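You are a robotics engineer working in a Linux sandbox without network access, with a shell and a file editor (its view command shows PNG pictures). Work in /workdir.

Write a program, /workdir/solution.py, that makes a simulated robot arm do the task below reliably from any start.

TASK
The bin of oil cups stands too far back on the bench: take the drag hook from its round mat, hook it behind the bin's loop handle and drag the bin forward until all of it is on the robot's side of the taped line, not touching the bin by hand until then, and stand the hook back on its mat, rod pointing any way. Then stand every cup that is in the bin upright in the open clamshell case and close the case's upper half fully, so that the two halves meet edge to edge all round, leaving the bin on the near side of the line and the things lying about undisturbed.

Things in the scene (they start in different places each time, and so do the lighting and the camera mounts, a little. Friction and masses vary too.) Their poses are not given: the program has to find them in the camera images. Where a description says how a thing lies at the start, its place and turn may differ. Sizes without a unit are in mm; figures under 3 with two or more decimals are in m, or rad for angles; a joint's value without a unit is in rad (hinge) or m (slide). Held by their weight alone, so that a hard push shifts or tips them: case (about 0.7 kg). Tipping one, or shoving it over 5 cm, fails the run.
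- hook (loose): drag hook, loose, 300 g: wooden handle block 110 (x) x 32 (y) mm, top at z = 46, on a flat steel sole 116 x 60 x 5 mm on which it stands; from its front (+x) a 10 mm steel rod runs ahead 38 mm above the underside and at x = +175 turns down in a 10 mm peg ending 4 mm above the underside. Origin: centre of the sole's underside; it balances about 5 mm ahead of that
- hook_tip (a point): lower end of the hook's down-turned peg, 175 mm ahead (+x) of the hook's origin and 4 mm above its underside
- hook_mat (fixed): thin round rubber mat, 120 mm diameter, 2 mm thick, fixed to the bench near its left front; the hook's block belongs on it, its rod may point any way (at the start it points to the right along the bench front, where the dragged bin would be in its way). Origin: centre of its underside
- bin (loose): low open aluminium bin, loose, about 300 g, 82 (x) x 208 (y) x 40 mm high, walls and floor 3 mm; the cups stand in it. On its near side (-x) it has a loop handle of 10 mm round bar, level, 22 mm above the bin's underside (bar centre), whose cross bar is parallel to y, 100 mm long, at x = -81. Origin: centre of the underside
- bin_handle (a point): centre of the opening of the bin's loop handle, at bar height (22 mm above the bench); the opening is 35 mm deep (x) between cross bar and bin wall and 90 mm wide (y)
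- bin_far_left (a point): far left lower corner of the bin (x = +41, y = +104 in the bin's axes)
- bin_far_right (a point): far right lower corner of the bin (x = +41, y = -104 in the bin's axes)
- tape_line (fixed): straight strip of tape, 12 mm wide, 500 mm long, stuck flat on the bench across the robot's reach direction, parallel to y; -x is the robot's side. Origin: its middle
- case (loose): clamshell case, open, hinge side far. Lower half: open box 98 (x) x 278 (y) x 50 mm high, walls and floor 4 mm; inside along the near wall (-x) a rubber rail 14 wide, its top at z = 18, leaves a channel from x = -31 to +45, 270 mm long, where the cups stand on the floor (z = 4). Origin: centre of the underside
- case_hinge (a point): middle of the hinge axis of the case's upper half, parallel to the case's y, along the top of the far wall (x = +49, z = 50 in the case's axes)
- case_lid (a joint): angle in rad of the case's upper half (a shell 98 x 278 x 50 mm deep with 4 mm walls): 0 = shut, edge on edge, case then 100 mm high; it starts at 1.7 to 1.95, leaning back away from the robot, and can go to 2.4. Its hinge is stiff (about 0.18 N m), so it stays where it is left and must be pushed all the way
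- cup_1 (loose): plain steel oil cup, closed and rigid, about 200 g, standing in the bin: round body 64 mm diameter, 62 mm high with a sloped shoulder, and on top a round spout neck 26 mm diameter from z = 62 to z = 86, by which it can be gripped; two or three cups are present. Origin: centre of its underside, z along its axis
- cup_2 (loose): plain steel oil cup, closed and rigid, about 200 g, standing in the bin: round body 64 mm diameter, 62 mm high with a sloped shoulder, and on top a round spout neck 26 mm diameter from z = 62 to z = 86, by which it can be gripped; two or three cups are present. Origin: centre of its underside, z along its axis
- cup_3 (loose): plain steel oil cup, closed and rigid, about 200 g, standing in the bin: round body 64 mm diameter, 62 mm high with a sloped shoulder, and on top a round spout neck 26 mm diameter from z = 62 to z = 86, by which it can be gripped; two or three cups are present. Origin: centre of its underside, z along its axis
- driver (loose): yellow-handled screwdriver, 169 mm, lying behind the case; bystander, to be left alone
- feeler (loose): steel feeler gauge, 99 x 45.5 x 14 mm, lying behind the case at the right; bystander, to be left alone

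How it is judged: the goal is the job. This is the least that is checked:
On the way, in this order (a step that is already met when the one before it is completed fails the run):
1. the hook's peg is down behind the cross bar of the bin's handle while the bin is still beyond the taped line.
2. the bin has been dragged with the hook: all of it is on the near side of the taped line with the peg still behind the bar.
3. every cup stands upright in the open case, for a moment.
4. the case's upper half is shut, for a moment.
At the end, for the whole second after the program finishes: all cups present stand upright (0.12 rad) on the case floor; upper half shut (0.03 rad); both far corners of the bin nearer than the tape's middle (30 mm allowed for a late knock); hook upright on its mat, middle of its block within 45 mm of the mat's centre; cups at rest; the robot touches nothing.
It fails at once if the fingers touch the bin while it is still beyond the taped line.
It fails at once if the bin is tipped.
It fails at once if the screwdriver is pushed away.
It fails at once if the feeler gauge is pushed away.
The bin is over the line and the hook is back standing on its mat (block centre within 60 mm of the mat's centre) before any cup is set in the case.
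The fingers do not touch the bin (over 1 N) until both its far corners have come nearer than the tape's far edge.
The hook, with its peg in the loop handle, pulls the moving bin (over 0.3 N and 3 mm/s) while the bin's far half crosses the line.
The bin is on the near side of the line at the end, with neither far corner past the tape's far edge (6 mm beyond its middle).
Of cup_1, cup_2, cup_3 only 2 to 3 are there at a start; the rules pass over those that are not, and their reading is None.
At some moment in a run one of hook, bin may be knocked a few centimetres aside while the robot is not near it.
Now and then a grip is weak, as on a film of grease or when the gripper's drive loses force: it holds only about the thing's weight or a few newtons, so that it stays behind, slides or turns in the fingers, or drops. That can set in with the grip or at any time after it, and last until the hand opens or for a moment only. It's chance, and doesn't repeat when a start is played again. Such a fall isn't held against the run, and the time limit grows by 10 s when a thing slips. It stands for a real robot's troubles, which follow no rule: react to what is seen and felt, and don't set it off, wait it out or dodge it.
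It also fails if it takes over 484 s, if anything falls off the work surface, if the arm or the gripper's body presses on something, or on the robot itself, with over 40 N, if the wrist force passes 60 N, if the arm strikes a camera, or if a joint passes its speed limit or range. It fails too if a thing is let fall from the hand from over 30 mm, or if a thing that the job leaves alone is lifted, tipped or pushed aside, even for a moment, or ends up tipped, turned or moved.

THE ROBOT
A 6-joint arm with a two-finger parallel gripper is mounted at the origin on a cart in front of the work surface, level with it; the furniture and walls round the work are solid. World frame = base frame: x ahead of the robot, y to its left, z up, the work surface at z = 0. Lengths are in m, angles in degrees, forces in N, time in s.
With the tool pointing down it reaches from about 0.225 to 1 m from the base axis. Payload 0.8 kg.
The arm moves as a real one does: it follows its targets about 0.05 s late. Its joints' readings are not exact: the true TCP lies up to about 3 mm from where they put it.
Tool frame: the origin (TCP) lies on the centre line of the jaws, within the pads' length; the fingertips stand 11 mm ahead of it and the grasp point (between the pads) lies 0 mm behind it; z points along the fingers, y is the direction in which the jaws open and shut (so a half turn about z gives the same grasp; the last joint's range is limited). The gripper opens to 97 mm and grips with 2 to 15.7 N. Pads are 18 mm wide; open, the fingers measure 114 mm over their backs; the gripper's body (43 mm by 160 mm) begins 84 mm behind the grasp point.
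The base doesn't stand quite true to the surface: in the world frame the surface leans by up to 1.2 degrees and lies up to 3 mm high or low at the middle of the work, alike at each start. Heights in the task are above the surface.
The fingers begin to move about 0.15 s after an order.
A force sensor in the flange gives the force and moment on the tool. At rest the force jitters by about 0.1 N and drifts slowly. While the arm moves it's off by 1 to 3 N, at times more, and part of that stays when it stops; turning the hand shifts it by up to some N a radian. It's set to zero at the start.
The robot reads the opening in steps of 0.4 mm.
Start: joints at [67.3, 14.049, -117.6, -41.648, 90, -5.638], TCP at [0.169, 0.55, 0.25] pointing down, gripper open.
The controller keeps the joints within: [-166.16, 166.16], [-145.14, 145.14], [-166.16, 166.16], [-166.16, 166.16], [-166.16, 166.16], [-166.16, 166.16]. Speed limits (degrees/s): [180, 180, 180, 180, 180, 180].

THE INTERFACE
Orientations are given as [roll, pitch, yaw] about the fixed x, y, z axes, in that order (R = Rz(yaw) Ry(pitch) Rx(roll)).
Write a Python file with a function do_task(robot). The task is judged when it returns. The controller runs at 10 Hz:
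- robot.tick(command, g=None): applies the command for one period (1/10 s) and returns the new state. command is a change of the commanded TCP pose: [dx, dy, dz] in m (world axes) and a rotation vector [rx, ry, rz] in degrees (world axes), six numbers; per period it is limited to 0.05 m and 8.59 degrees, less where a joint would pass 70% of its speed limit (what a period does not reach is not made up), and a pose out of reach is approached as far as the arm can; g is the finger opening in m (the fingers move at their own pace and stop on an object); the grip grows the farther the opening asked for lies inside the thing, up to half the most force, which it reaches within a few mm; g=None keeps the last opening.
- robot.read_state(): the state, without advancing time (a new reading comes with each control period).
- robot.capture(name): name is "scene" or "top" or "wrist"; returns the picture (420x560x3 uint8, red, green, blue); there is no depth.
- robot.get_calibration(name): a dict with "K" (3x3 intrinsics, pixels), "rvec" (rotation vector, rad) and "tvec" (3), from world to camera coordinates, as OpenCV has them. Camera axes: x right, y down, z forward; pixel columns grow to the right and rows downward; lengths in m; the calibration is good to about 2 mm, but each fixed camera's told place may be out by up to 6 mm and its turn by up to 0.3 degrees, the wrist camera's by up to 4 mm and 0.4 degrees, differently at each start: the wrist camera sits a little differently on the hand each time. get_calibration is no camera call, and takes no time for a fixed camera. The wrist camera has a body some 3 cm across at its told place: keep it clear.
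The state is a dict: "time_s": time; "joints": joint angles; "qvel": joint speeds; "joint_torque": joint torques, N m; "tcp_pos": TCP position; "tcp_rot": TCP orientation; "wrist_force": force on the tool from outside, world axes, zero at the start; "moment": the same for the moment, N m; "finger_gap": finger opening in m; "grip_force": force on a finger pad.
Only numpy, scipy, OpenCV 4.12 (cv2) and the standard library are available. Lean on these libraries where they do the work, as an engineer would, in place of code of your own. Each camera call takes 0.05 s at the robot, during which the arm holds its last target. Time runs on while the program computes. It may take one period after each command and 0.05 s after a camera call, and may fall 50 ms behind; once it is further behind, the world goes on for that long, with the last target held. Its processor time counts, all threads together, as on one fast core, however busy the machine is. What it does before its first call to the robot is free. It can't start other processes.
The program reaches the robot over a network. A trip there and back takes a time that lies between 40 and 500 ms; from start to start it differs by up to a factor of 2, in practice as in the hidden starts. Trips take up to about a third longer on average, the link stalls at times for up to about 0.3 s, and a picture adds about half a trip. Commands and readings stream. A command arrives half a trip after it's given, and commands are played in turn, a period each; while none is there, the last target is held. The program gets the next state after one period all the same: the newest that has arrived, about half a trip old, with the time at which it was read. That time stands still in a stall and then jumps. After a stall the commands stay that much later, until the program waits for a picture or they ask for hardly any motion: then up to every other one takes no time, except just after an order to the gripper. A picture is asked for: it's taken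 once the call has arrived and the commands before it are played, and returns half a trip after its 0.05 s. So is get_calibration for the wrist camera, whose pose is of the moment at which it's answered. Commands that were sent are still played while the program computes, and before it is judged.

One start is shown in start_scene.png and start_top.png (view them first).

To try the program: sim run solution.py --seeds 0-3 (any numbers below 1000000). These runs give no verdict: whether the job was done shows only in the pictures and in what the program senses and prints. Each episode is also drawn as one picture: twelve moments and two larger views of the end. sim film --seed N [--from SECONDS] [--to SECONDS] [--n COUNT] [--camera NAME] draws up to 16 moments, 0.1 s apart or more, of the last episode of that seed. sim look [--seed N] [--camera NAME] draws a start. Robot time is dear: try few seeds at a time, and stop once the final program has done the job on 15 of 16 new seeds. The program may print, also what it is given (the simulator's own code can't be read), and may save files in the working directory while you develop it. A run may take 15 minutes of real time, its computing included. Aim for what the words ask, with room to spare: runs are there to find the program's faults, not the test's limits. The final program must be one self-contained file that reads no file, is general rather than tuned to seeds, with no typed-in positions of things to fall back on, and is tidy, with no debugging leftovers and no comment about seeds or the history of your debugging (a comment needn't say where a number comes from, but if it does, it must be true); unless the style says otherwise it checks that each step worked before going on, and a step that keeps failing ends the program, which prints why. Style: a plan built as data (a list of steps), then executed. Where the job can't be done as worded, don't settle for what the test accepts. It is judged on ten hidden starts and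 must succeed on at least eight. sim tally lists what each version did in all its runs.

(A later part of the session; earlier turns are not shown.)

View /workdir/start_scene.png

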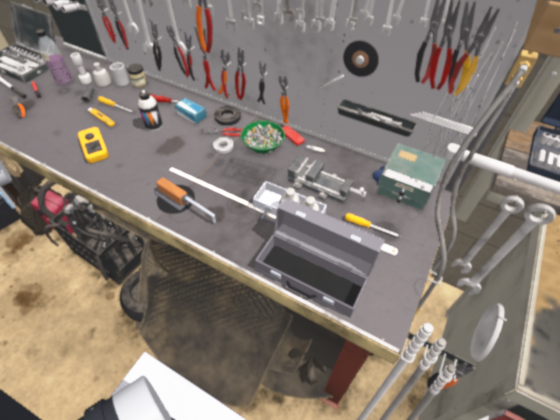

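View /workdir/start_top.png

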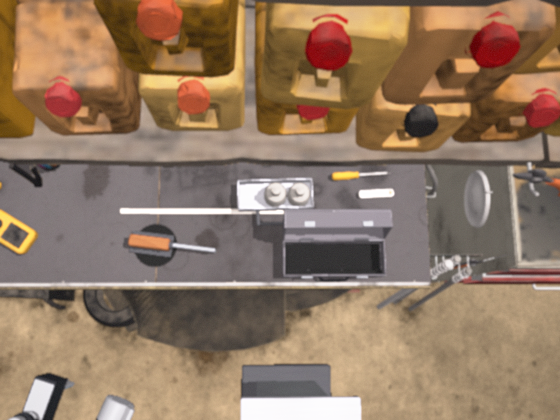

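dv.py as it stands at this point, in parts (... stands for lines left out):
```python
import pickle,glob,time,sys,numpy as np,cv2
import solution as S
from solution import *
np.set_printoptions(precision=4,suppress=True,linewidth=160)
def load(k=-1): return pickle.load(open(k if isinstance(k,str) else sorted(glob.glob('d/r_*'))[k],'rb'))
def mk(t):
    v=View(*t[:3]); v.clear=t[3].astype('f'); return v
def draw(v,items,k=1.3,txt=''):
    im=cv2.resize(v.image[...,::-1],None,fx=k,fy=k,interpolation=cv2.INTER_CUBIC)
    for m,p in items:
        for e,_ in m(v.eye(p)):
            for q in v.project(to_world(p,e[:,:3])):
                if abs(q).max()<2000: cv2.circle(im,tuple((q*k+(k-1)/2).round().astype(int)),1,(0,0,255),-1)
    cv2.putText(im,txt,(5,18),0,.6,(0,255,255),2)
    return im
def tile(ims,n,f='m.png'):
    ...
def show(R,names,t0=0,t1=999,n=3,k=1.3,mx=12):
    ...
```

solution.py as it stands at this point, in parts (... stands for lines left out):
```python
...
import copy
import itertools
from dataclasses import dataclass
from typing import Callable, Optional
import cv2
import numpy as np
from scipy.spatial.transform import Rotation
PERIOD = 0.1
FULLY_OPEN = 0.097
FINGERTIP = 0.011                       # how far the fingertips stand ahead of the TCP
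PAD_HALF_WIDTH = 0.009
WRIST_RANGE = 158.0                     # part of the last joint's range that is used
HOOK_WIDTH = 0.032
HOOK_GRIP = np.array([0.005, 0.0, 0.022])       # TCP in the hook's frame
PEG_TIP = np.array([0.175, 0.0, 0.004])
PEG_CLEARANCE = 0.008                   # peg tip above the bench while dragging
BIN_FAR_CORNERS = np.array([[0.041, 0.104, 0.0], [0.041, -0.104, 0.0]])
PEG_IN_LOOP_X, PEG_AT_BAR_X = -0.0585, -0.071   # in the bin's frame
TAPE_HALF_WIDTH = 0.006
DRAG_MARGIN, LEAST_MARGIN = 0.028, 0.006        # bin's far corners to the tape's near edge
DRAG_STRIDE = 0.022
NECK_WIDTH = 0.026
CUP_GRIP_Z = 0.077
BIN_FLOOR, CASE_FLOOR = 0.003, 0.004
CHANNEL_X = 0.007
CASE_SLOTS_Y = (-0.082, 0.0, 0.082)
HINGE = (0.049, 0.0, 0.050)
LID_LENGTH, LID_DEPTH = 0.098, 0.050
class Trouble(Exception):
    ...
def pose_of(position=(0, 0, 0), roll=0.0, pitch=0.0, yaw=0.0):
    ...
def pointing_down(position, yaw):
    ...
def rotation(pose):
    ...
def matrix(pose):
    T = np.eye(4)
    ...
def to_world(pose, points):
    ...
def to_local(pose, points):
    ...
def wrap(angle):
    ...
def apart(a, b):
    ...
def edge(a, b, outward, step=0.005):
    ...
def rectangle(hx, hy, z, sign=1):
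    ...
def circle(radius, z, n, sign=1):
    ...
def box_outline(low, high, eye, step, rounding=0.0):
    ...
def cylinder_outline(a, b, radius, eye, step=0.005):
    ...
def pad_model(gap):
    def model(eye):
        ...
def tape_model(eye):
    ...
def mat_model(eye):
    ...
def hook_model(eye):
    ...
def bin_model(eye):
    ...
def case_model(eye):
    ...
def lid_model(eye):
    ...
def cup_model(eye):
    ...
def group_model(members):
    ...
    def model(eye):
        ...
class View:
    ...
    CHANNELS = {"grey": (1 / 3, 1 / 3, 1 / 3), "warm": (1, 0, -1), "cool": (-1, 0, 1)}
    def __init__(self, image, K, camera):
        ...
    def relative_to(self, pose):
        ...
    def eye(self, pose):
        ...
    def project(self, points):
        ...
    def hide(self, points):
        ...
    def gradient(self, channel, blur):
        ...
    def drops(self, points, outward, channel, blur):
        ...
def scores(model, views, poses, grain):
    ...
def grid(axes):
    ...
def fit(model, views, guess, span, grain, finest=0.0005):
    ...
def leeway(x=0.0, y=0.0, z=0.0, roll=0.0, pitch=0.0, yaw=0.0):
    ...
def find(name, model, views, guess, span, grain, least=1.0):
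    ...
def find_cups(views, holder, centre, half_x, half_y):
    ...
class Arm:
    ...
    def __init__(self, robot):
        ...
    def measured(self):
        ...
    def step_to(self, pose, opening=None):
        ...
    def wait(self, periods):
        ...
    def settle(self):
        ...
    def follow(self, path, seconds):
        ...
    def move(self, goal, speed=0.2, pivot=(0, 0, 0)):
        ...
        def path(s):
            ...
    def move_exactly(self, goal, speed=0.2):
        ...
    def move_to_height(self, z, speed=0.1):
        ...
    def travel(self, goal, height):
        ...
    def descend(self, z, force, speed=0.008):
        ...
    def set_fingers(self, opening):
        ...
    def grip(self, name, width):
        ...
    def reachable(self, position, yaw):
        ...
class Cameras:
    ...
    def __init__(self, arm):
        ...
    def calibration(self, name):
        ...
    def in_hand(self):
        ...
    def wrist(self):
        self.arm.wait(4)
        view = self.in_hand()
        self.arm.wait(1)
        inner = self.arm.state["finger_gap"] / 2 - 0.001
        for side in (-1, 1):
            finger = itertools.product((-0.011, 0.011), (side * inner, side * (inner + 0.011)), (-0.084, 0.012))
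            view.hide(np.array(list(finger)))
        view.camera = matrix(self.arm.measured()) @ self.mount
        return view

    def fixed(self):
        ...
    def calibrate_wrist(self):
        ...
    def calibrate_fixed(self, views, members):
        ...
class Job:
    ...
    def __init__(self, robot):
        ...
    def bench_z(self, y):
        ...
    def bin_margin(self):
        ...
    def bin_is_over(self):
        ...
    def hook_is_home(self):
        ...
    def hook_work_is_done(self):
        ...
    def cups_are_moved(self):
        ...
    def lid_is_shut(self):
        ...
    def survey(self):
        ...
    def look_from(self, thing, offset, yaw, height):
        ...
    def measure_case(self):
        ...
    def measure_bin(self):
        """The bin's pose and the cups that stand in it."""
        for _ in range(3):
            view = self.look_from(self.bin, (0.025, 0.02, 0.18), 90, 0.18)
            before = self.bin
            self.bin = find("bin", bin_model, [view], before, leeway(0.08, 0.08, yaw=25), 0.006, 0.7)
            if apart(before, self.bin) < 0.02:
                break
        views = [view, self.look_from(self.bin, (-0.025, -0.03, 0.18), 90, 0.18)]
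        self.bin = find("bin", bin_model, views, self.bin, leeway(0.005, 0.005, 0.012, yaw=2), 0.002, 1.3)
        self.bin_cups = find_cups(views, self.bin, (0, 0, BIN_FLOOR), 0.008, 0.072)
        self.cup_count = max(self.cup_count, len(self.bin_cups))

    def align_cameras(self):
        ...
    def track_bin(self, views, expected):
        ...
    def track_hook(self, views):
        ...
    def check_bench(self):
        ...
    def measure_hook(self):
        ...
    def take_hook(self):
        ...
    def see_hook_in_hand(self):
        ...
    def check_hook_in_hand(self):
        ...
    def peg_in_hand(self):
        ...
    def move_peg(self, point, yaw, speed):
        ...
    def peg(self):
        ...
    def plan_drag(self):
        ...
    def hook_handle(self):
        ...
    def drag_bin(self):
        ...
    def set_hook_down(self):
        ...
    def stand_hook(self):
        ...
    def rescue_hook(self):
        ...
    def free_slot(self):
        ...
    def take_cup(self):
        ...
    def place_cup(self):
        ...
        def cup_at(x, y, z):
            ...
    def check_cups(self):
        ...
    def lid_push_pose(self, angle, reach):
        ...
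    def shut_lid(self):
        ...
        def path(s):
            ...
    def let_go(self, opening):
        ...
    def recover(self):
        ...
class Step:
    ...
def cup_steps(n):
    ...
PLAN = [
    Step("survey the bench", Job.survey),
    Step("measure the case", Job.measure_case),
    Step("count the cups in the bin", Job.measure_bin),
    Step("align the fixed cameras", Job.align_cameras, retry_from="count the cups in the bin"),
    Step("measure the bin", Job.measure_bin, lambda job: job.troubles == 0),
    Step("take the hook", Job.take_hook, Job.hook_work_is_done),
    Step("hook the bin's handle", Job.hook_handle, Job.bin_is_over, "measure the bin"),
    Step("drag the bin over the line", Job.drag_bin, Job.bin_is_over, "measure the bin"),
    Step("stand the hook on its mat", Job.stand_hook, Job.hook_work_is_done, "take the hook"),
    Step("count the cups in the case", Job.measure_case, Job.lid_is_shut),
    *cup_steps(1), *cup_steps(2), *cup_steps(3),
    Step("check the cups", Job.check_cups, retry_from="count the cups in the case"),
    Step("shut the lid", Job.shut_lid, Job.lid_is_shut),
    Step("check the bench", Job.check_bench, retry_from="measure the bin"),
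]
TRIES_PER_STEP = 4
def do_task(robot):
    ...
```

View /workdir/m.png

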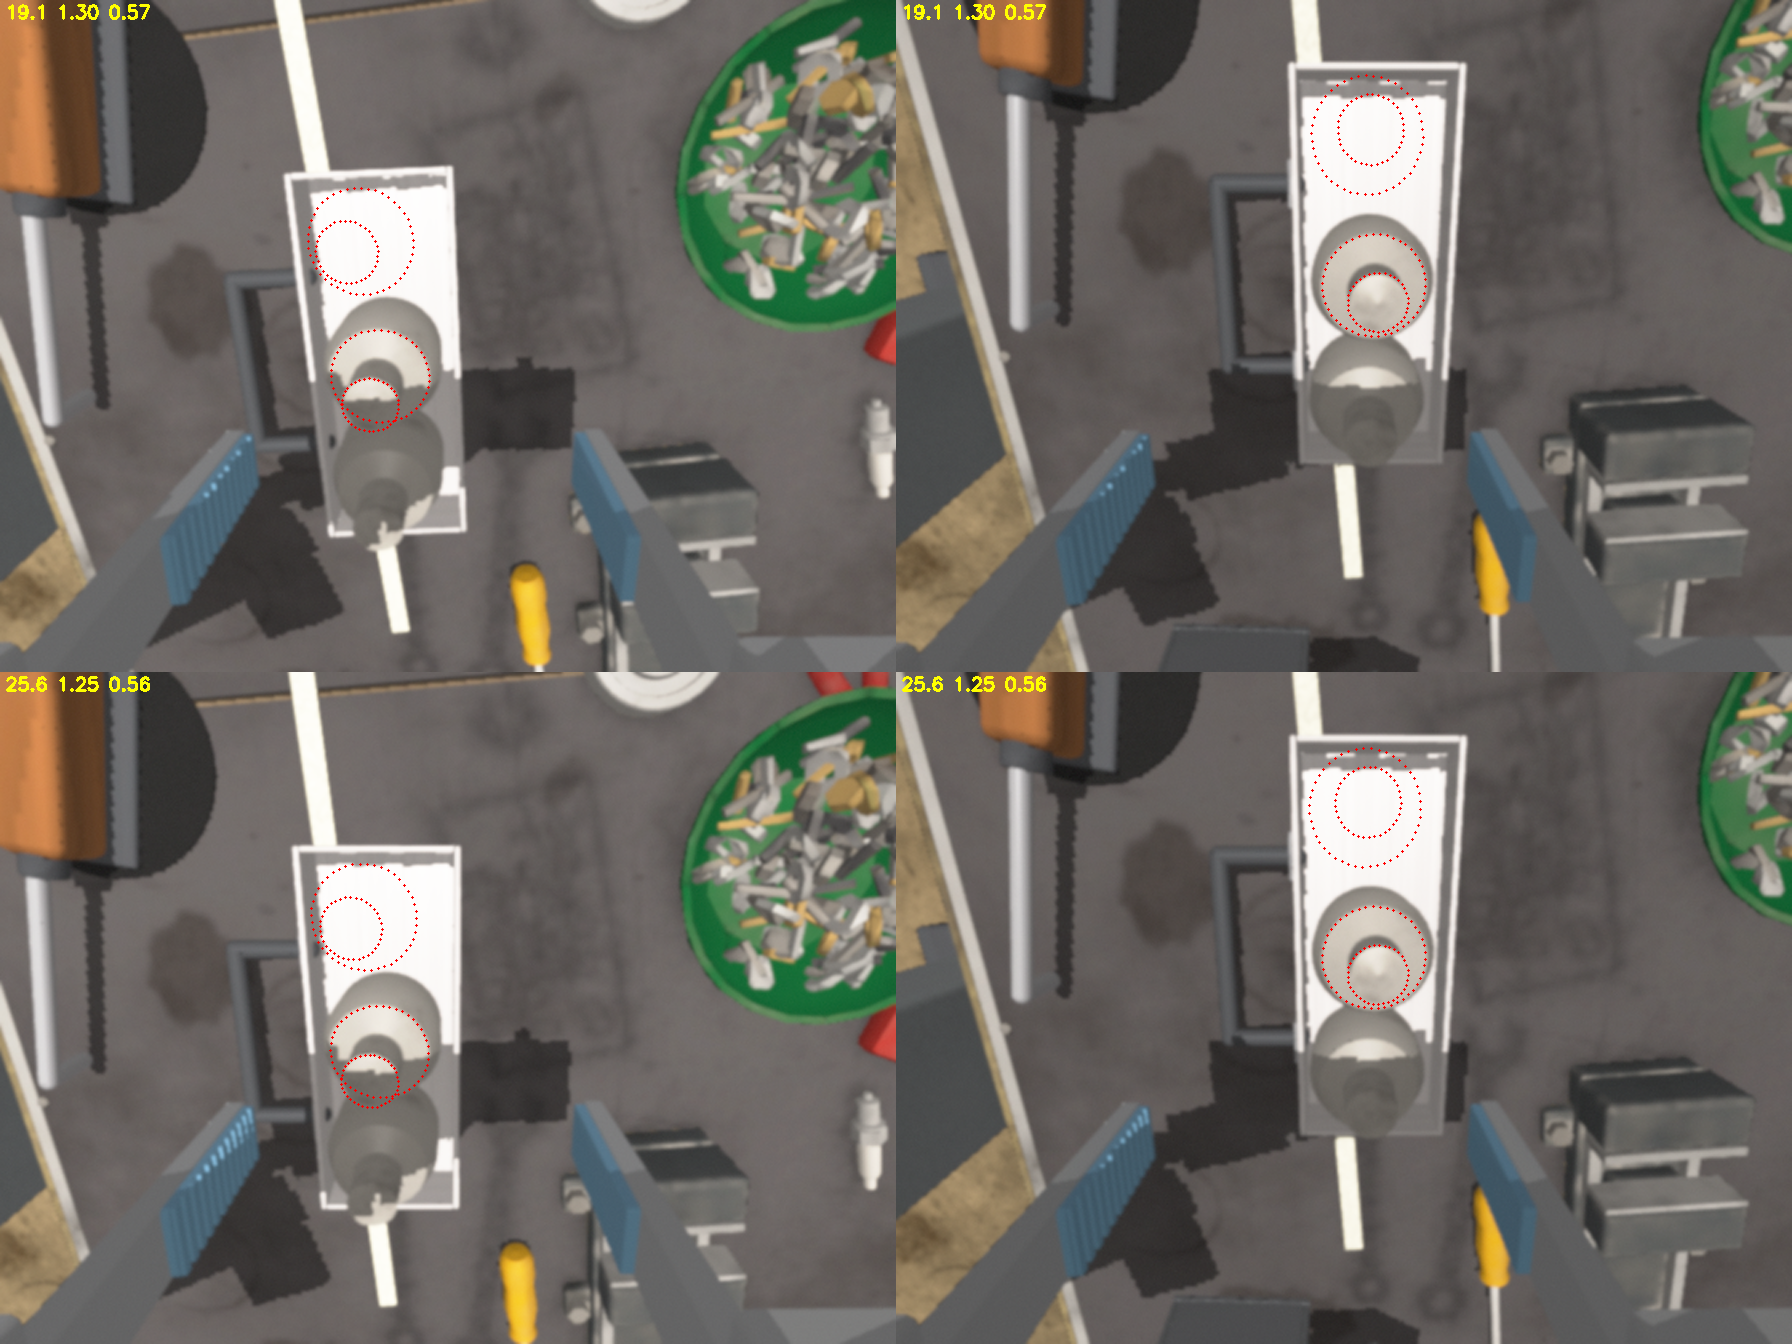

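```bash
cd /workdir; cat solution.py > p2.py; cat >> p2.py <<'E'
import pickle,time
def do_task(robot):
    j=Job(robot); j.survey(); V=[]
    for off,yaw in (((-.04,.09,.19),90),((.045,.025,.18),90),((-.045,-.04,.18),90),((-.09,-.05,.18),0),((-.02,.05,.18),0)):
        v=j.look_from(j.bin,off,yaw,.18); V.append((v.image,v.K,v.camera,v.clear>0))
    pickle.dump((j.bin,V),open('d/p2_%d.pkl'%int(time.time()*1e6),'wb'))
E
sim run p2.py --seeds 0-5 | grep ran; cat > t5.py <<'E'
from dv import *
def cm(w):
    def m(eye): return [(np.vstack([circle(0.013, 0.086, 37), circle(0.0255, 0.049, 47)]+([circle(.032,w,47,-1)] if w is not None else [])), "grey")]
    return m
ims=[]
for f in sorted(glob.glob('d/p2_*')):
    b,V=pickle.load(open(f,'rb'));V=[mk(v) for v in V]
    b,s=fit(bin_model,V,b,leeway(.02,.02,.01,yaw=5),.004);V=[v.relative_to(b) for v in V]
    print(b,s)
    C=[]
    for y in (-.067,0,.067):
        c,s=fit(cm(.001),V,pose_of((0,y,.003)),leeway(.008,.008),.002);C.append((cm(.001),c))
        print('  ',c[:2],*[np.array([fit(cm(w),[v],c,leeway(.004,.004),.001)[1] for v in V]).round(2) for w in (None,.001)],[(1e3*(fit(cm(.001),V[a:b],c,leeway(.006,.006),.001)[0]-c)[:2]).round(1).tolist() for a,b in((0,3),(3,5))])
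    ims+=[draw(v,C,.8) for v in V]
tile(ims,5)
E
python3 t5.py
```

View /workdir/m.png

```text
seed 0: ran (22.9 s, 2.28 s of it while the program computed)
seed 1: ran (20.33 s, 1.51 s of it while the program computed)
seed 2: ran (23.77 s, 2.49 s of it while the program computed)
seed 3: ran (24.02 s, 2.73 s of it while the program computed)
seed 4: ran (21.77 s, 2.76 s of it while the program computed)
seed 5: ran (24.02 s, 2.42 s of it while the program computed)
[ 0.6735  0.1435 -0.0005  0.      0.      2.4234] 2.644549825532181
   [-0.002 -0.067] [2.23 2.31 2.08 1.61 1.97] [1.46 1.68 1.68 0.59 1.72] [[0.0, 0.0], [0.0, 0.5]]
   [0.002 0.   ] [1.96 2.1  0.98 1.85 1.77] [1.48 1.74 0.96 1.41 1.39] [[-0.5, -0.5], [0.0, 0.0]]
   [0.0035 0.0655] [2.05 0.74 1.74 1.97 1.58] [1.45 0.6  1.19 1.59 1.14] [[0.0, -0.5], [0.0, 0.5]]
[ 0.6845  0.2175  0.0005  0.      0.     -4.1197] 2.5738518588200705
   [-0.003  -0.0665] [1.43 0.35 0.76 1.61 0.91] [1.18 0.49 0.87 0.58 1.02] [[0.0, -0.5], [0.0, 0.5]]
   [-0.001   0.0005] [1.06 0.95 1.5  1.56 0.68] [1.19 1.05 1.37 1.3  0.78] [[-0.5, 0.0], [1.0, 0.5]]
   [0.001  0.0675] [0.12 0.84 0.82 0.14 0.91] [-0.11  0.62  0.41 -0.01  0.64] [[0.0, 0.0], [0.5, 0.0]]
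[ 0.6865  0.1605  0.      0.      0.     -4.6044] 2.347738250876006
   [ 0.004  -0.0675] [2.18 2.17 0.99 1.69 1.97] [1.64 1.63 1.02 0.82 1.76] [[-0.5, -0.5], [0.5, 0.5]]
   [ 0.001  -0.0005] [2.01 0.38 1.9  1.99 0.32] [1.51 0.67 1.49 1.69 0.57] [[-0.5, -1.0], [0.5, 0.5]]
   [0.002  0.0645] [0.62 1.76 1.78 1.95 0.49] [0.75 1.5  1.47 1.73 0.69] [[-0.5, 0.0], [0.5, 1.0]]
[ 0.698   0.143  -0.0005  0.      0.     -1.6964] 2.3577075292204643
   [ 0.001 -0.059] [0.39 0.36 0.96 0.4  0.54] [0.51 0.23 0.64 0.07 0.38] [[0.5, 4.0], [-2.0, 5.5]]
   [ 0.0035 -0.001 ] [0.77 1.42 1.84 1.86 2.31] [0.66 1.29 1.29 1.52 1.54] [[0.0, 0.0], [-0.5, 0.0]]
   [-0.0035  0.064 ] [1.94 1.92 1.73 1.98 2.12] [1.41 1.34 1.29 1.75 1.61] [[0.5, 0.0], [-1.0, -0.5]]
[0.7025 0.177  0.0005 0.     0.     1.9387] 2.327681495916504
   [ 0.0035 -0.066 ] [2.21 2.28 1.2  1.84 1.97] [1.68 1.69 1.33 1.15 1.8 ] [[0.0, -0.5], [0.0, 0.0]]
   [-0.0005 -0.001 ] [2.05 1.17 2.05 2.05 1.99] [1.59 1.24 1.63 1.68 1.61] [[0.0, -0.5], [0.5, 1.0]]
   [-0.0025  0.065 ] [0.75 2.04 1.88 2.07 2.19] [0.87 1.71 1.54 1.81 1.74] [[0.0, -0.5], [0.0, 1.0]]
[ 0.7     0.1115 -0.001   0.      0.      0.4847] 2.465905455031446
   [ 0.001 -0.059] [0.4  0.33 1.07 0.46 1.19] [0.41 0.15 0.61 0.14 0.71] [[1.5, 3.0], [-1.0, 5.0]]
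   [ 0.0025 -0.002 ] [1.22 1.63 1.09 2.02 1.49] [1.19 1.57 1.17 1.69 1.44] [[0.0, 0.0], [0.0, 0.5]]
   [-0.0045  0.0665] [2.24 1.57 1.88 2.14 1.55] [1.61 1.39 1.42 1.82 1.49] [[0.5, -0.5], [-0.5, 0.0]]
```

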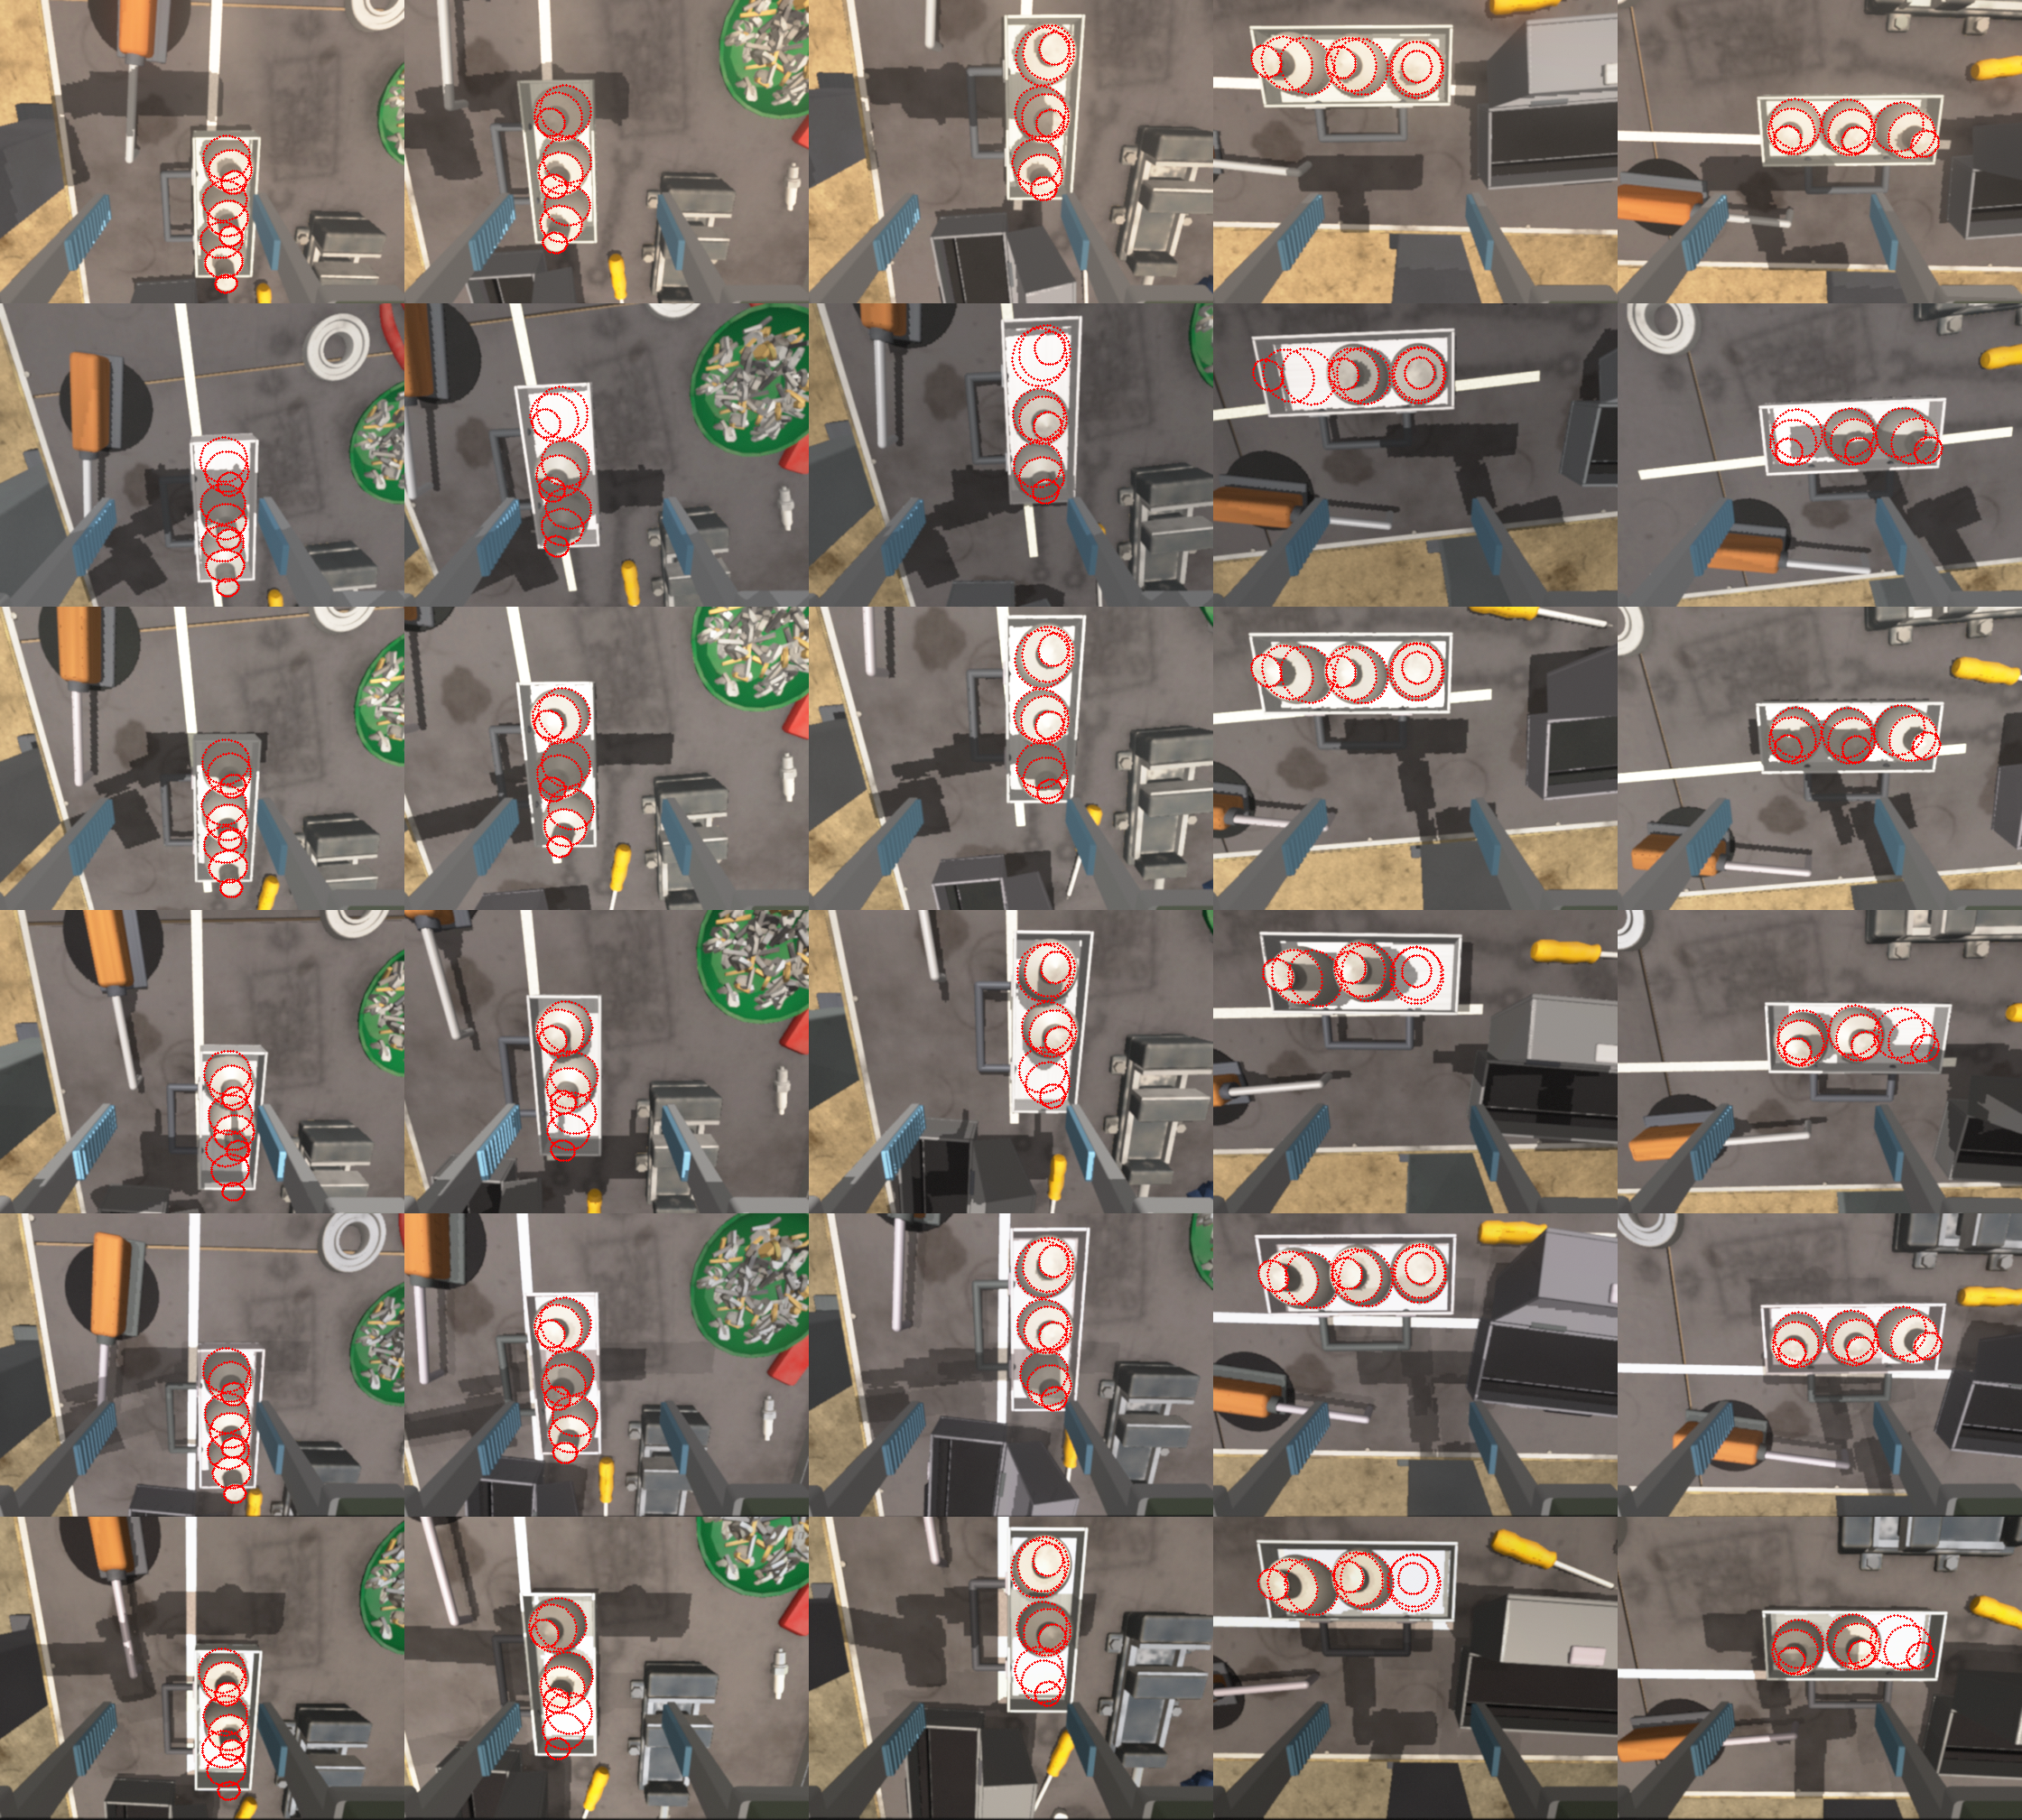

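```bash
cd /workdir; cat > t6.py <<'E'
from dv import *
for f in sorted(glob.glob('d/p2_*')):
    b,V=pickle.load(open(f,'rb'));V=[mk(v) for v in V]
    b,s=fit(bin_model,V,b,leeway(.02,.02,.01,yaw=5),.004);V=[v.relative_to(b) for v in V]
    for y in (-.067,0,.067):
        o=[]
        for U in (V[3:4],V[3:5],V[:3]):
            c,s=fit(cup_model,U,pose_of((0,y,.003)),leeway(.008,.008),.002)
            e=cup_model(0)[0][0]
            d=np.array([v.drops(e[None,:,:3]+c[:3],e[None,:,3:],'grey',1)[0] for v in U])
            o+=[s,np.tanh(d/6).mean(),np.tanh(d.max(0)/10).mean()]
        print(np.round(o,2))
E
python3 t6.py
```

```text
[1.61 0.8  0.76 1.78 0.8  0.95 2.18 0.83 0.96]
[1.85 0.85 0.84 1.8  0.84 0.97 1.6  0.7  0.98]
[1.97 0.87 0.85 1.75 0.8  0.98 1.34 0.64 0.99]
[1.61 0.82 0.78 1.26 0.61 0.91 0.78 0.36 0.84]
[1.56 0.81 0.75 1.07 0.49 0.87 1.13 0.57 0.89]
[0.31 0.15 0.15 0.46 0.2  0.57 0.46 0.21 0.57]
[1.69 0.83 0.79 1.81 0.77 0.95 1.73 0.73 0.95]
[1.99 0.9  0.87 1.12 0.56 0.92 1.33 0.59 0.98]
[1.95 0.81 0.79 1.19 0.54 0.89 1.33 0.62 0.94]
[0.69 0.33 0.3  0.36 0.15 0.38 0.36 0.19 0.61]
[1.86 0.92 0.88 2.06 0.94 0.99 1.32 0.53 0.99]
[1.98 0.81 0.8  1.91 0.87 0.98 1.74 0.74 1.  ]
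[1.84 0.71 0.71 1.86 0.72 0.94 1.82 0.74 0.96]
[2.05 0.88 0.85 2.01 0.84 0.98 1.67 0.73 1.  ]
[2.07 0.82 0.81 2.13 0.83 0.99 1.53 0.65 1.  ]
[0.63 0.3  0.29 0.45 0.19 0.44 0.42 0.21 0.67]
[2.02 0.9  0.86 1.69 0.78 0.94 1.28 0.44 0.78]
[2.14 0.88 0.86 1.61 0.75 0.94 1.77 0.74 1.  ]
```

```bash
cd /workdir; sed -i 's/self.look_from(self.bin, (0.025, 0.02, 0.18), 90, 0.18)/self.look_from(self.bin, (-0.08, -0.04, 0.19), 0, 0.19)/; s/self.look_from(self.bin, (-0.025, -0.03, 0.18), 90, 0.18)/self.look_from(self.bin, (-0.09, 0.06, 0.19), 0, 0.19)/' solution.py; cat solution.py harness.txt > dbg.py; sim run dbg.py --seeds 0
```

```text
seed 0: stopped at 260.60 s: the program stopped with an error, or used up its computing time (260.6 s, 38.18 s of it while the program computed)
  peaks (forces smoothed over 0.04 s; joint_speed as a share of its limit): {'wrist_N': 26.36, 'joint_speed': 0.55}
  printed:
       0.0 s  survey the bench
            pad_model [-0.003  0.002 -0.002  0.     0.     0.   ] 2.54 (0.1s)
            mat_model [0.549  0.3715 0.     0.     0.     0.    ] 1.69 (0.1s)
            bin_model [ 0.6835  0.214   0.      0.      0.     -6.5431] 1.91 (0.5s)
            case_model [ 0.5545 -0.174   0.      0.      0.     -7.3854] 1.29 (1.2s)
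            hook_model [   0.5455    0.3835    0.        0.        0.     -104.487 ] 2.91 (0.7s)
            tape_model [0.6608 0.2508 0.     0.     0.     0.    ] 1.83 (0.1s)
       0.0 s  measure the case
            case_model [ 0.5595 -0.169   0.      0.      0.     -6.4623] 1.33 (0.1s)
            case_model [ 0.559  -0.1735 -0.0065  0.      0.     -6.6469] 1.80 (0.5s)
      13.2 s  count the cups in the bin
            bin_model [ 0.685   0.2178  0.      0.      0.     -4.1803] 2.99 (0.1s)
            bin_model [ 0.6845  0.2178  0.0005  0.      0.     -4.1803] 2.96 (0.2s)
            cup_model [-0.0025 -0.066   0.003   0.      0.      0.    ] 1.48 (0.0s)
            cup_model [-0.0005  0.0005  0.003   0.      0.      0.    ] 1.60 (0.0s)
            cup_model [-0.008  0.055  0.003  0.     0.     0.   ] 0.48 (0.0s)
      20.0 s  align the fixed cameras
            group_model [ 0.0025 -0.0015  0.      0.      0.      0.    ] 1.85 (0.0s)
            group_model [-0.0025 -0.0015  0.      0.      0.      0.    ] 1.55 (0.0s)
            tape_model [0.6613 0.2513 0.0011 0.     0.     0.    ] 1.80 (0.0s)
            mat_model [0.5475 0.372  0.0033 0.     0.     0.    ] 1.76 (0.0s)
      20.0 s  take the hook
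            hook_model [   0.544     0.3843    0.0033    0.        0.     -104.1223] 2.55 (0.3s)
            hook_model [   0.541     0.3823    0.0033    0.        0.     -103.7981] 2.42 (0.6s)
            hook_model [ -0.0121   0.       0.0246 180.       1.8234   0.    ] 1.76 (0.4s)
            hook_model [ -0.0121   0.0005   0.0221 180.       0.5268  -0.1621] 1.88 (0.9s)
            hook_model [ -0.0027   0.0005   0.0214 180.       0.2836  -0.1621] 2.01 (0.3s)
            hook_model [ -0.0027   0.0005   0.0214 180.       0.1216  -0.1621] 2.01 (0.9s)
      32.9 s    trouble: the hook slipped in the fingers (9 mm, 0 deg)
      41.6 s  take the hook
            hook_model [   0.5449    0.3828    0.0033    0.        0.     -104.2844] 2.30 (0.3s)
            hook_model [   0.5424    0.3813    0.0033    0.        0.     -103.6359] 2.45 (0.6s)
            hook_model [ -0.0132   0.       0.0261 180.       0.9725   0.    ] 1.80 (0.3s)
            hook_model [ -0.0132   0.0005   0.0231 180.       0.1621  -0.1621] 1.90 (1.0s)
            hook_model [ -0.0132   0.0005   0.0235 180.      -0.0811  -0.1621] 1.91 (0.3s)
            hook_model [ -0.0132   0.0005   0.0235 180.      -0.0811  -0.1621] 1.91 (1.0s)
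      52.7 s  hook the bin's handle
            hook_model [ -0.0129   0.0005   0.0235 180.       0.7699  -0.1621] 1.78 (0.4s)
            hook_model [ -0.0129   0.0005   0.0235 180.       0.6078  -0.1621] 1.78 (1.2s)
            bin_model [ 0.685   0.2153  0.0005  0.      0.     -5.1497] 2.17 (1.3s)
            hook_model [ -0.0129   0.0005   0.0235 180.       0.6078  -0.1621] 1.86 (0.3s)
            hook_model [ -0.0119   0.0005   0.0245 180.       2.6078   0.1621] 1.86 (1.3s)
      65.9 s  drag the bin over the line
            hook_model [ -0.0119   0.0005   0.0241 180.       2.7294   0.1621] 1.69 (0.3s)
            hook_model [ -0.0124   0.0005   0.0241 180.       2.081   -0.    ] 1.85 (1.0s)
            hook_model [ -0.0109   0.0005   0.0234 180.       3.5398  -0.    ] 1.82 (0.3s)
            hook_model [ -0.0119   0.0005   0.0244 180.       2.081   -0.3242] 1.86 (0.9s)
            hook_model [ -0.0115   0.0005   0.024  180.       2.8104  -0.3242] 1.82 (0.4s)
            hook_model [ -0.012    0.0005   0.0245 180.       2.      -0.4862] 1.83 (1.3s)
            hook_model [ -0.0116   0.0005   0.0241 180.       2.1216  -0.4862] 1.79 (0.3s)
            hook_model [ -0.0116   0.0005   0.0241 180.       2.2836  -0.4862] 1.79 (1.0s)
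            hook_model [ -0.0109   0.0005   0.0237 180.       2.8914  -0.4862] 1.75 (0.3s)
            hook_model [ -0.0119   0.0005   0.0242 180.       1.7569  -0.8104] 1.78 (1.0s)
            hook_model [ -0.0115   0.0005   0.0242 180.       1.8785  -0.8104] 1.87 (0.3s)
            hook_model [ -0.0115   0.0005   0.0242 180.       1.3922  -0.9725] 1.88 (1.0s)
            bin_model [ 0.597   0.1928  0.0005  0.      0.     -5.1497] 1.86 (0.8s)
            hook_model [ -0.0119   0.0005   0.025  180.       0.5414  -0.9725] 1.91 (0.3s)
            hook_model [ -0.0119   0.0005   0.025  180.       0.5414  -0.9725] 1.91 (1.0s)
            bin_model [ 0.5775  0.1893  0.0005  0.      0.     -6.846 ] 2.15 (1.3s)
      87.2 s  stand the hook on its mat
     103.7 s  count the cups in the case
            case_model [ 0.559  -0.1735 -0.0065  0.      0.     -6.6469] 1.77 (0.1s)
            case_model [ 0.559  -0.1735 -0.006   0.      0.     -6.6469] 1.78 (0.6s)
     111.4 s  check the bench before cup 1
            hook_model [0.5137 0.3821 0.0033 0.     0.     5.729 ] 1.79 (0.3s)
            hook_model [0.5139 0.3821 0.0033 0.     0.     5.5098] 1.79 (4.3s)
            bin_model [ 0.5765  0.1888  0.0005  0.      0.     -7.573 ] 1.48 (1.2s)
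     112.5 s    trouble: the hook is off its mat
     120.2 s  measure the bin
            bin_model [ 0.5761  0.1903  0.0005  0.      0.     -6.846 ] 3.21 (0.1s)
            bin_model [ 0.5771  0.1908 -0.0005  0.      0.     -6.846 ] 3.06 (0.2s)
            cup_model [-0.003  -0.0665  0.003   0.      0.      0.    ] 1.46 (0.0s)
            cup_model [-0.001  0.001  0.003  0.     0.     0.   ] 1.57 (0.0s)
            cup_model [-0.0085  0.055   0.003   0.      0.      0.    ] 0.50 (0.0s)
     126.1 s  take the hook
            hook_model [0.5146 0.3825 0.0033 0.     0.     5.3883] 2.08 (0.3s)
            hook_model [0.5051 0.3805 0.0033 0.     0.     6.3611] 2.30 (0.6s)
            hook_model [ -0.0084   0.       0.0242 180.      -0.8509   0.    ] 1.73 (0.3s)
            hook_model [ -0.0069   0.       0.0227 180.       1.1491   0.3242] 1.90 (1.0s)
            hook_model [ -0.0069   0.       0.0246 180.       2.3647   0.3242] 1.61 (0.3s)
            hook_model [ -0.0064   0.       0.0231 180.       2.0405   0.3242] 1.76 (1.0s)
     137.6 s  stand the hook on its mat
     149.0 s  count the cups in the case
            case_model [ 0.5595 -0.1735 -0.006   0.      0.     -6.4623] 1.76 (0.1s)
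            case_model [ 0.5595 -0.1735 -0.006   0.      0.     -6.4623] 1.76 (0.4s)
     156.5 s  check the bench before cup 1
            hook_model [0.5591 0.3739 0.0033 0.     0.     4.757 ] 1.58 (0.4s)
            hook_model [0.5589 0.3739 0.0033 0.     0.     4.6996] 1.58 (4.9s)
            bin_model [ 0.5766  0.1888 -0.0005  0.      0.     -7.573 ] 1.50 (1.2s)
     157.5 s  look in the bin for cup 1
            bin_model [ 0.5778  0.191  -0.0005  0.      0.     -6.846 ] 3.09 (0.1s)
            bin_model [ 0.5778  0.191   0.0005  0.      0.     -6.846 ] 3.13 (0.1s)
            cup_model [-0.003  -0.0665  0.003   0.      0.      0.    ] 1.52 (0.0s)
            cup_model [-0.001  0.001  0.003  0.     0.     0.   ] 1.58 (0.0s)
            cup_model [-0.0085  0.055   0.003   0.      0.      0.    ] 0.49 (0.0s)
     169.3 s  take cup 1
     176.7 s  stand cup 1 in the case
            case_model [ 0.559  -0.173  -0.006   0.      0.     -6.4623] 1.68 (0.1s)
            case_model [ 0.559  -0.173  -0.006   0.      0.     -6.4623] 1.68 (0.6s)
            cup_model [ 0.0065 -0.0855  0.004   0.      0.      0.    ] 1.58 (0.0s)
     196.4 s  check the bench before cup 2
            hook_model [0.5593 0.3743 0.0033 0.     0.     4.6996] 1.58 (0.3s)
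            hook_model [0.5594 0.374  0.0033 0.     0.     4.6996] 1.58 (4.0s)
            bin_model [ 0.5768  0.1895  0.0005  0.      0.     -7.573 ] 1.61 (1.4s)
     197.3 s  look in the bin for cup 2
            bin_model [ 0.5794  0.1993  0.0005  0.      0.     -6.846 ] 2.37 (0.1s)
            bin_model [ 0.5784  0.1943  0.0035  0.      0.     -6.846 ] 1.88 (0.1s)
            cup_model [-0.001  -0.0025  0.003   0.      0.      0.    ] 1.19 (0.0s)
            cup_model [-0.007 -0.054  0.003  0.     0.     0.   ] 0.54 (0.0s)
     208.6 s  take cup 2
     215.9 s  stand cup 2 in the case
            case_model [ 0.559  -0.1735 -0.006   0.      0.     -6.4623] 1.65 (0.1s)
            case_model [ 0.559  -0.1735 -0.006   0.      0.     -6.4623] 1.65 (0.4s)
            cup_model [ 0.0055 -0.0015  0.004   0.      0.      0.    ] 1.49 (0.0s)
            cup_model [ 0.0065 -0.085   0.004   0.      0.      0.    ] 1.59 (0.0s)Traceback (most recent call last):
      File "/workdir/dbg.py", line 905, in do_task
        f='d/r_%d.pkl'%int(_tm.time()*1e3); _pk.dump(REC,open(f,'wb')); print(f)
                                            ~~~~~~~~^^^^^^^^^^^^^^^^^^
    OSError: [Errno 27] File too large
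    
     234.5 s  check the cups
     234.5 s  shut the lid
            lid_model [  0.049    0.       0.05     0.     110.2855   0.    ] 1.49 (0.0s)
     253.7 s  check the bench
            hook_model [0.5594 0.374  0.0033 0.     0.     4.6996] 1.58 (0.3s)
            hook_model [0.5594 0.3741 0.0033 0.     0.     4.6995] 1.58 (3.7s)
            bin_model [ 0.5764  0.1893  0.0035  0.      0.     -7.573 ] 1.60 (0.9s)
    Done: bin over the line, hook on its mat, cups in the shut case.
    END margin 0.025 hook-mat 0.012 bin [ 0.5764  0.1893  0.0035 -7.573 ] case [ 0.559  -0.1735 -0.006  -6.4623] cups [array([ 0.0055, -0.0015]), array([ 0.0065, -0.085 ])]
seed 0 drawn, picture: /workdir/pics/film_23_0.png
1 run
```

View /workdir/pics/film_23_0.png

```bash
cd /workdir; ls -la d | tail -3; ulimit -a | grep file; sim film --seed 0 --from 28 --to 100 --n 16 --camera wrist
```

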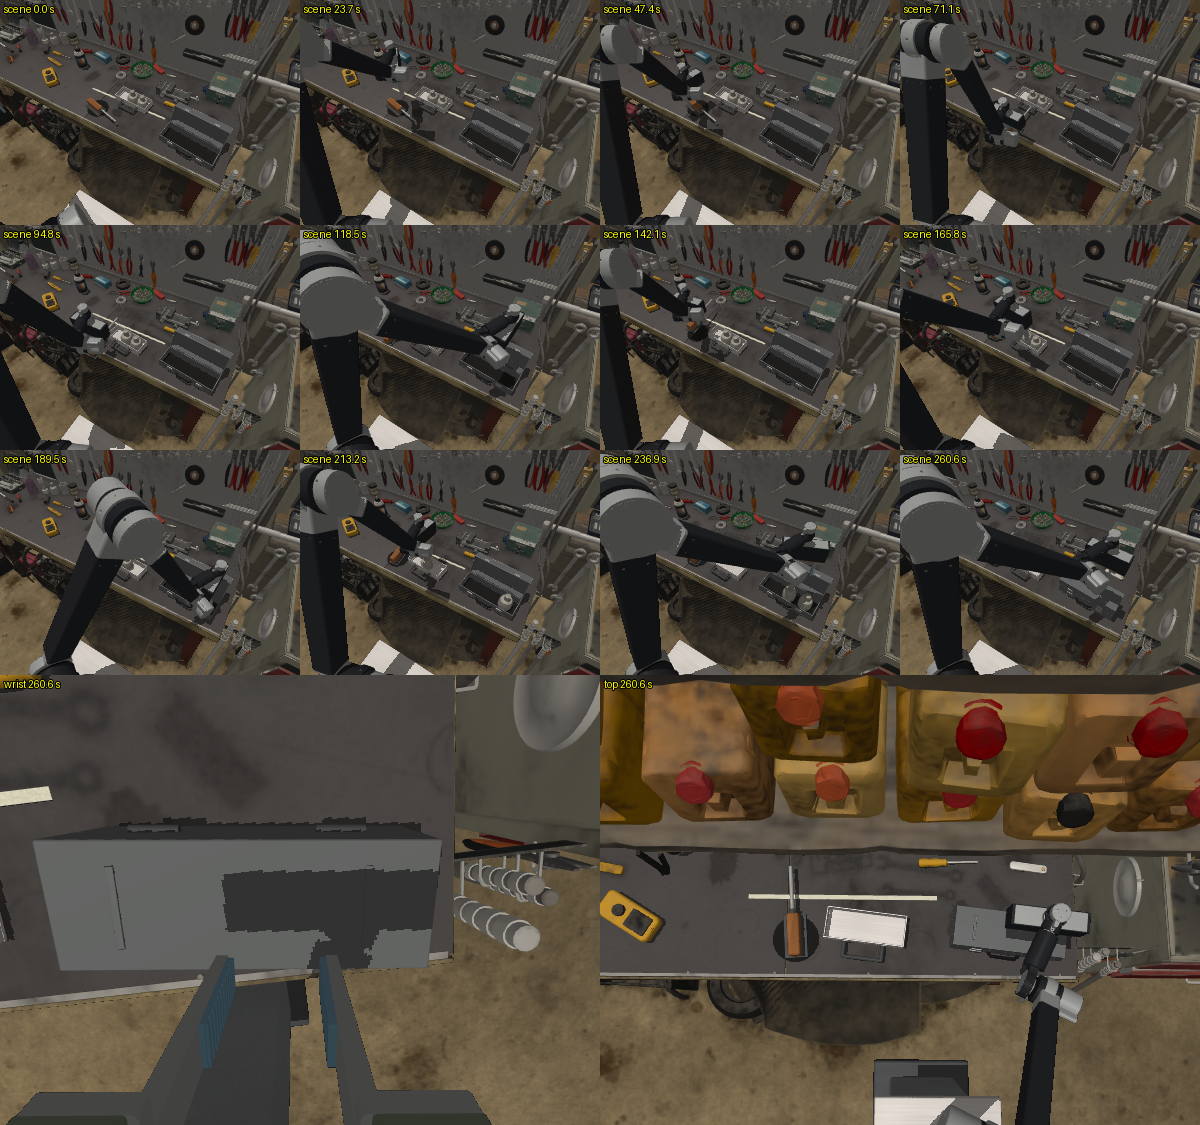

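```text
-rw-r--r-- 1 agent agent  4705669 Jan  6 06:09 p2_1799215761880062.pkl
-rw-r--r-- 1 agent agent 19452426 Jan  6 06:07 r_1799215674988.pkl
-rw-r--r-- 1 agent agent 67108864 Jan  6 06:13 r_1799216032573.pkl
core file size              (blocks, -c) 0
file size                   (blocks, -f) unlimited
open files                          (-n) 20000
file locks                          (-x) unlimited
picture: /workdir/pics/part_0_0.png
```

View /workdir/pics/part_0_0.png

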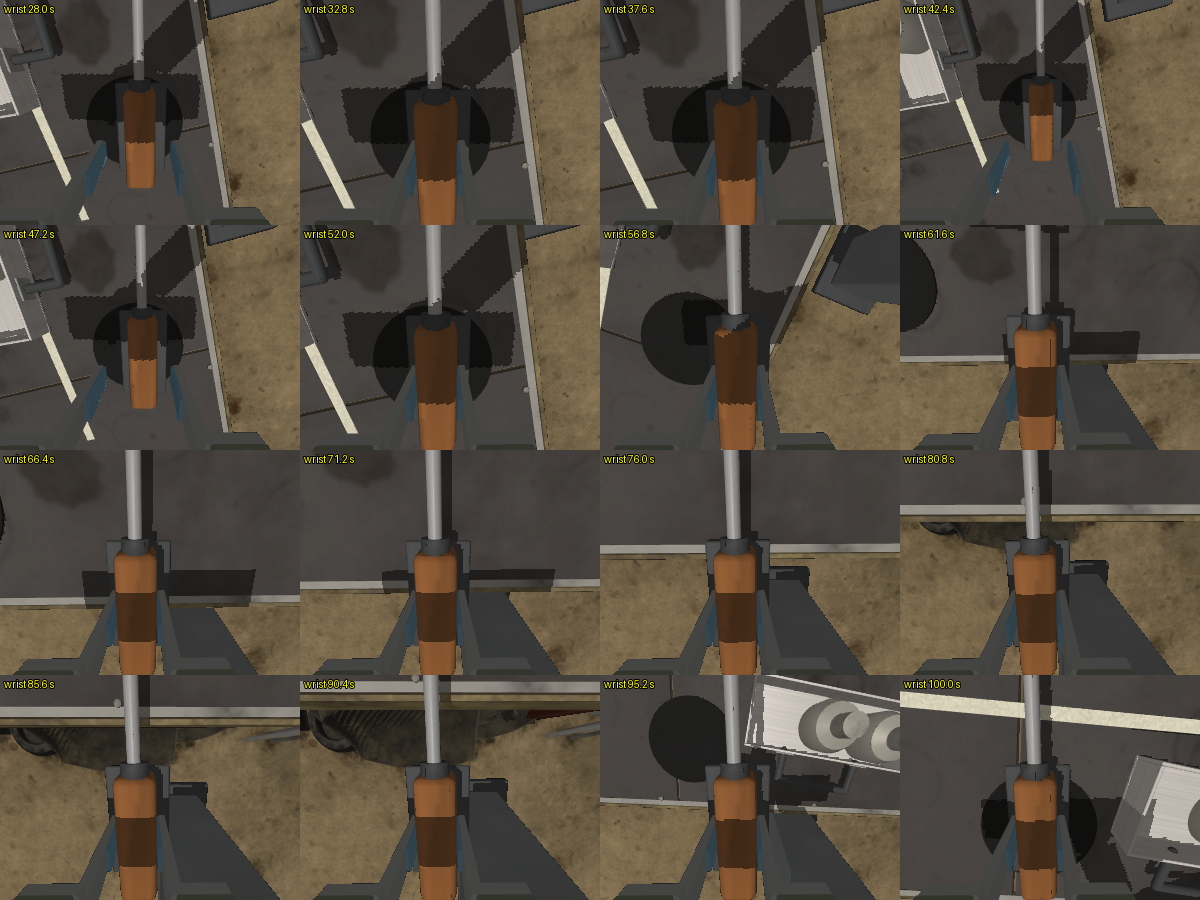

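```bash
cd /workdir; rm d/r_1799216032573.pkl; python3 - <<'E'
s=open('harness.txt').read()
s=s.replace("[(v.image,v.K,v.camera,v.clear>0) for v in views]","[(_id(v.image),v.K,v.camera) for v in views]")
s=s.replace("REC['imgs'].append((n,s.r.read_state()['time_s'],im))","_raw.append(im); REC['imgs'].append((n,s.r.read_state()['time_s']))")
s=s.replace("def fit(","_raw=[]\ndef _id(im): return next(i for i,x in enumerate(_raw) if x is im)\ndef fit(")
s=s.replace("    f='d/r_","    REC['jpg']=[cv2.imencode('.jpg',x,[cv2.IMWRITE_JPEG_QUALITY,97,cv2.IMWRITE_JPEG_SAMPLING_FACTOR,cv2.IMWRITE_JPEG_SAMPLING_FACTOR_444])[1] for x in _raw]\n    f='d/r_")
open('harness.txt','w').write(s)
s=open('dv.py').read()
a=s.index('def load');b=s.index('def draw')
s=s[:a]+'''def load(k=-1):
    R=pickle.load(open(k if isinstance(k,str) else sorted(glob.glob('d/r_*'))[k],'rb'))
    I=R['I']=[cv2.imdecode(j,1) for j in R['jpg']]
    R['fits']=[(t,n,[(I[v[0]],*v[1:]) for v in vs],p,s) for t,n,vs,p,s in R['fits']]
    return R
def mk(t): return View(*t[:3])
'''+s[b:]
open('dv.py','w').write(s)
s=open('solution.py').read()
s=s.replace("""        self.arm.wait(4)
        view = self.in_hand()
""","""        self.arm.settle()
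        view = self.in_hand()
""")
open('solution.py','w').write(s)
E
cat solution.py harness.txt > dbg.py; sim run dbg.py --seeds 7 > o.txt; grep -v _model o.txt
```

```text
seed 7: ran (195.06 s, 21.11 s of it while the program computed)
  peaks (forces smoothed over 0.04 s; joint_speed as a share of its limit): {'wrist_N': 38.34, 'joint_speed': 0.52}
  printed:
       0.0 s  survey the bench
       0.0 s  measure the case
      13.0 s  count the cups in the bin
      20.6 s  align the fixed cameras
      20.6 s    trouble: fewer than two cups seen in the bin
      23.1 s  count the cups in the bin
      28.7 s  align the fixed cameras
      28.7 s  measure the bin
      34.1 s  take the hook
      47.8 s  hook the bin's handle
      53.5 s    trouble: the hook slipped in the fingers (2 mm, 5 deg)
      66.1 s  measure the bin
      72.6 s  take the hook
      84.5 s  hook the bin's handle
      89.8 s    trouble: the hook slipped in the fingers (2 mm, 4 deg)
     102.2 s  measure the bin
     108.7 s  take the hook
     120.1 s  hook the bin's handle
     125.2 s    trouble: the hook slipped in the fingers (9 mm, 4 deg)
     137.8 s  measure the bin
     144.2 s  take the hook
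     155.9 s    trouble: the hook slipped in the fingers (15 mm, 2 deg)
     161.4 s  take the hook
     173.6 s  hook the bin's handle
     178.5 s    trouble: the bin has moved since it was measured
    Giving up: 'hook the bin's handle' keeps failing: the bin has moved since it was measured
    END margin -0.106 hook-mat 0.020 bin [ 0.7126  0.2139  0.0005 -2.5438] case [ 0.586  -0.1045 -0.006  -3.5081] cups []
    d/r_1799216244184.pkl
seed 7 drawn, picture: /workdir/pics/film_24_7.png
1 run
```

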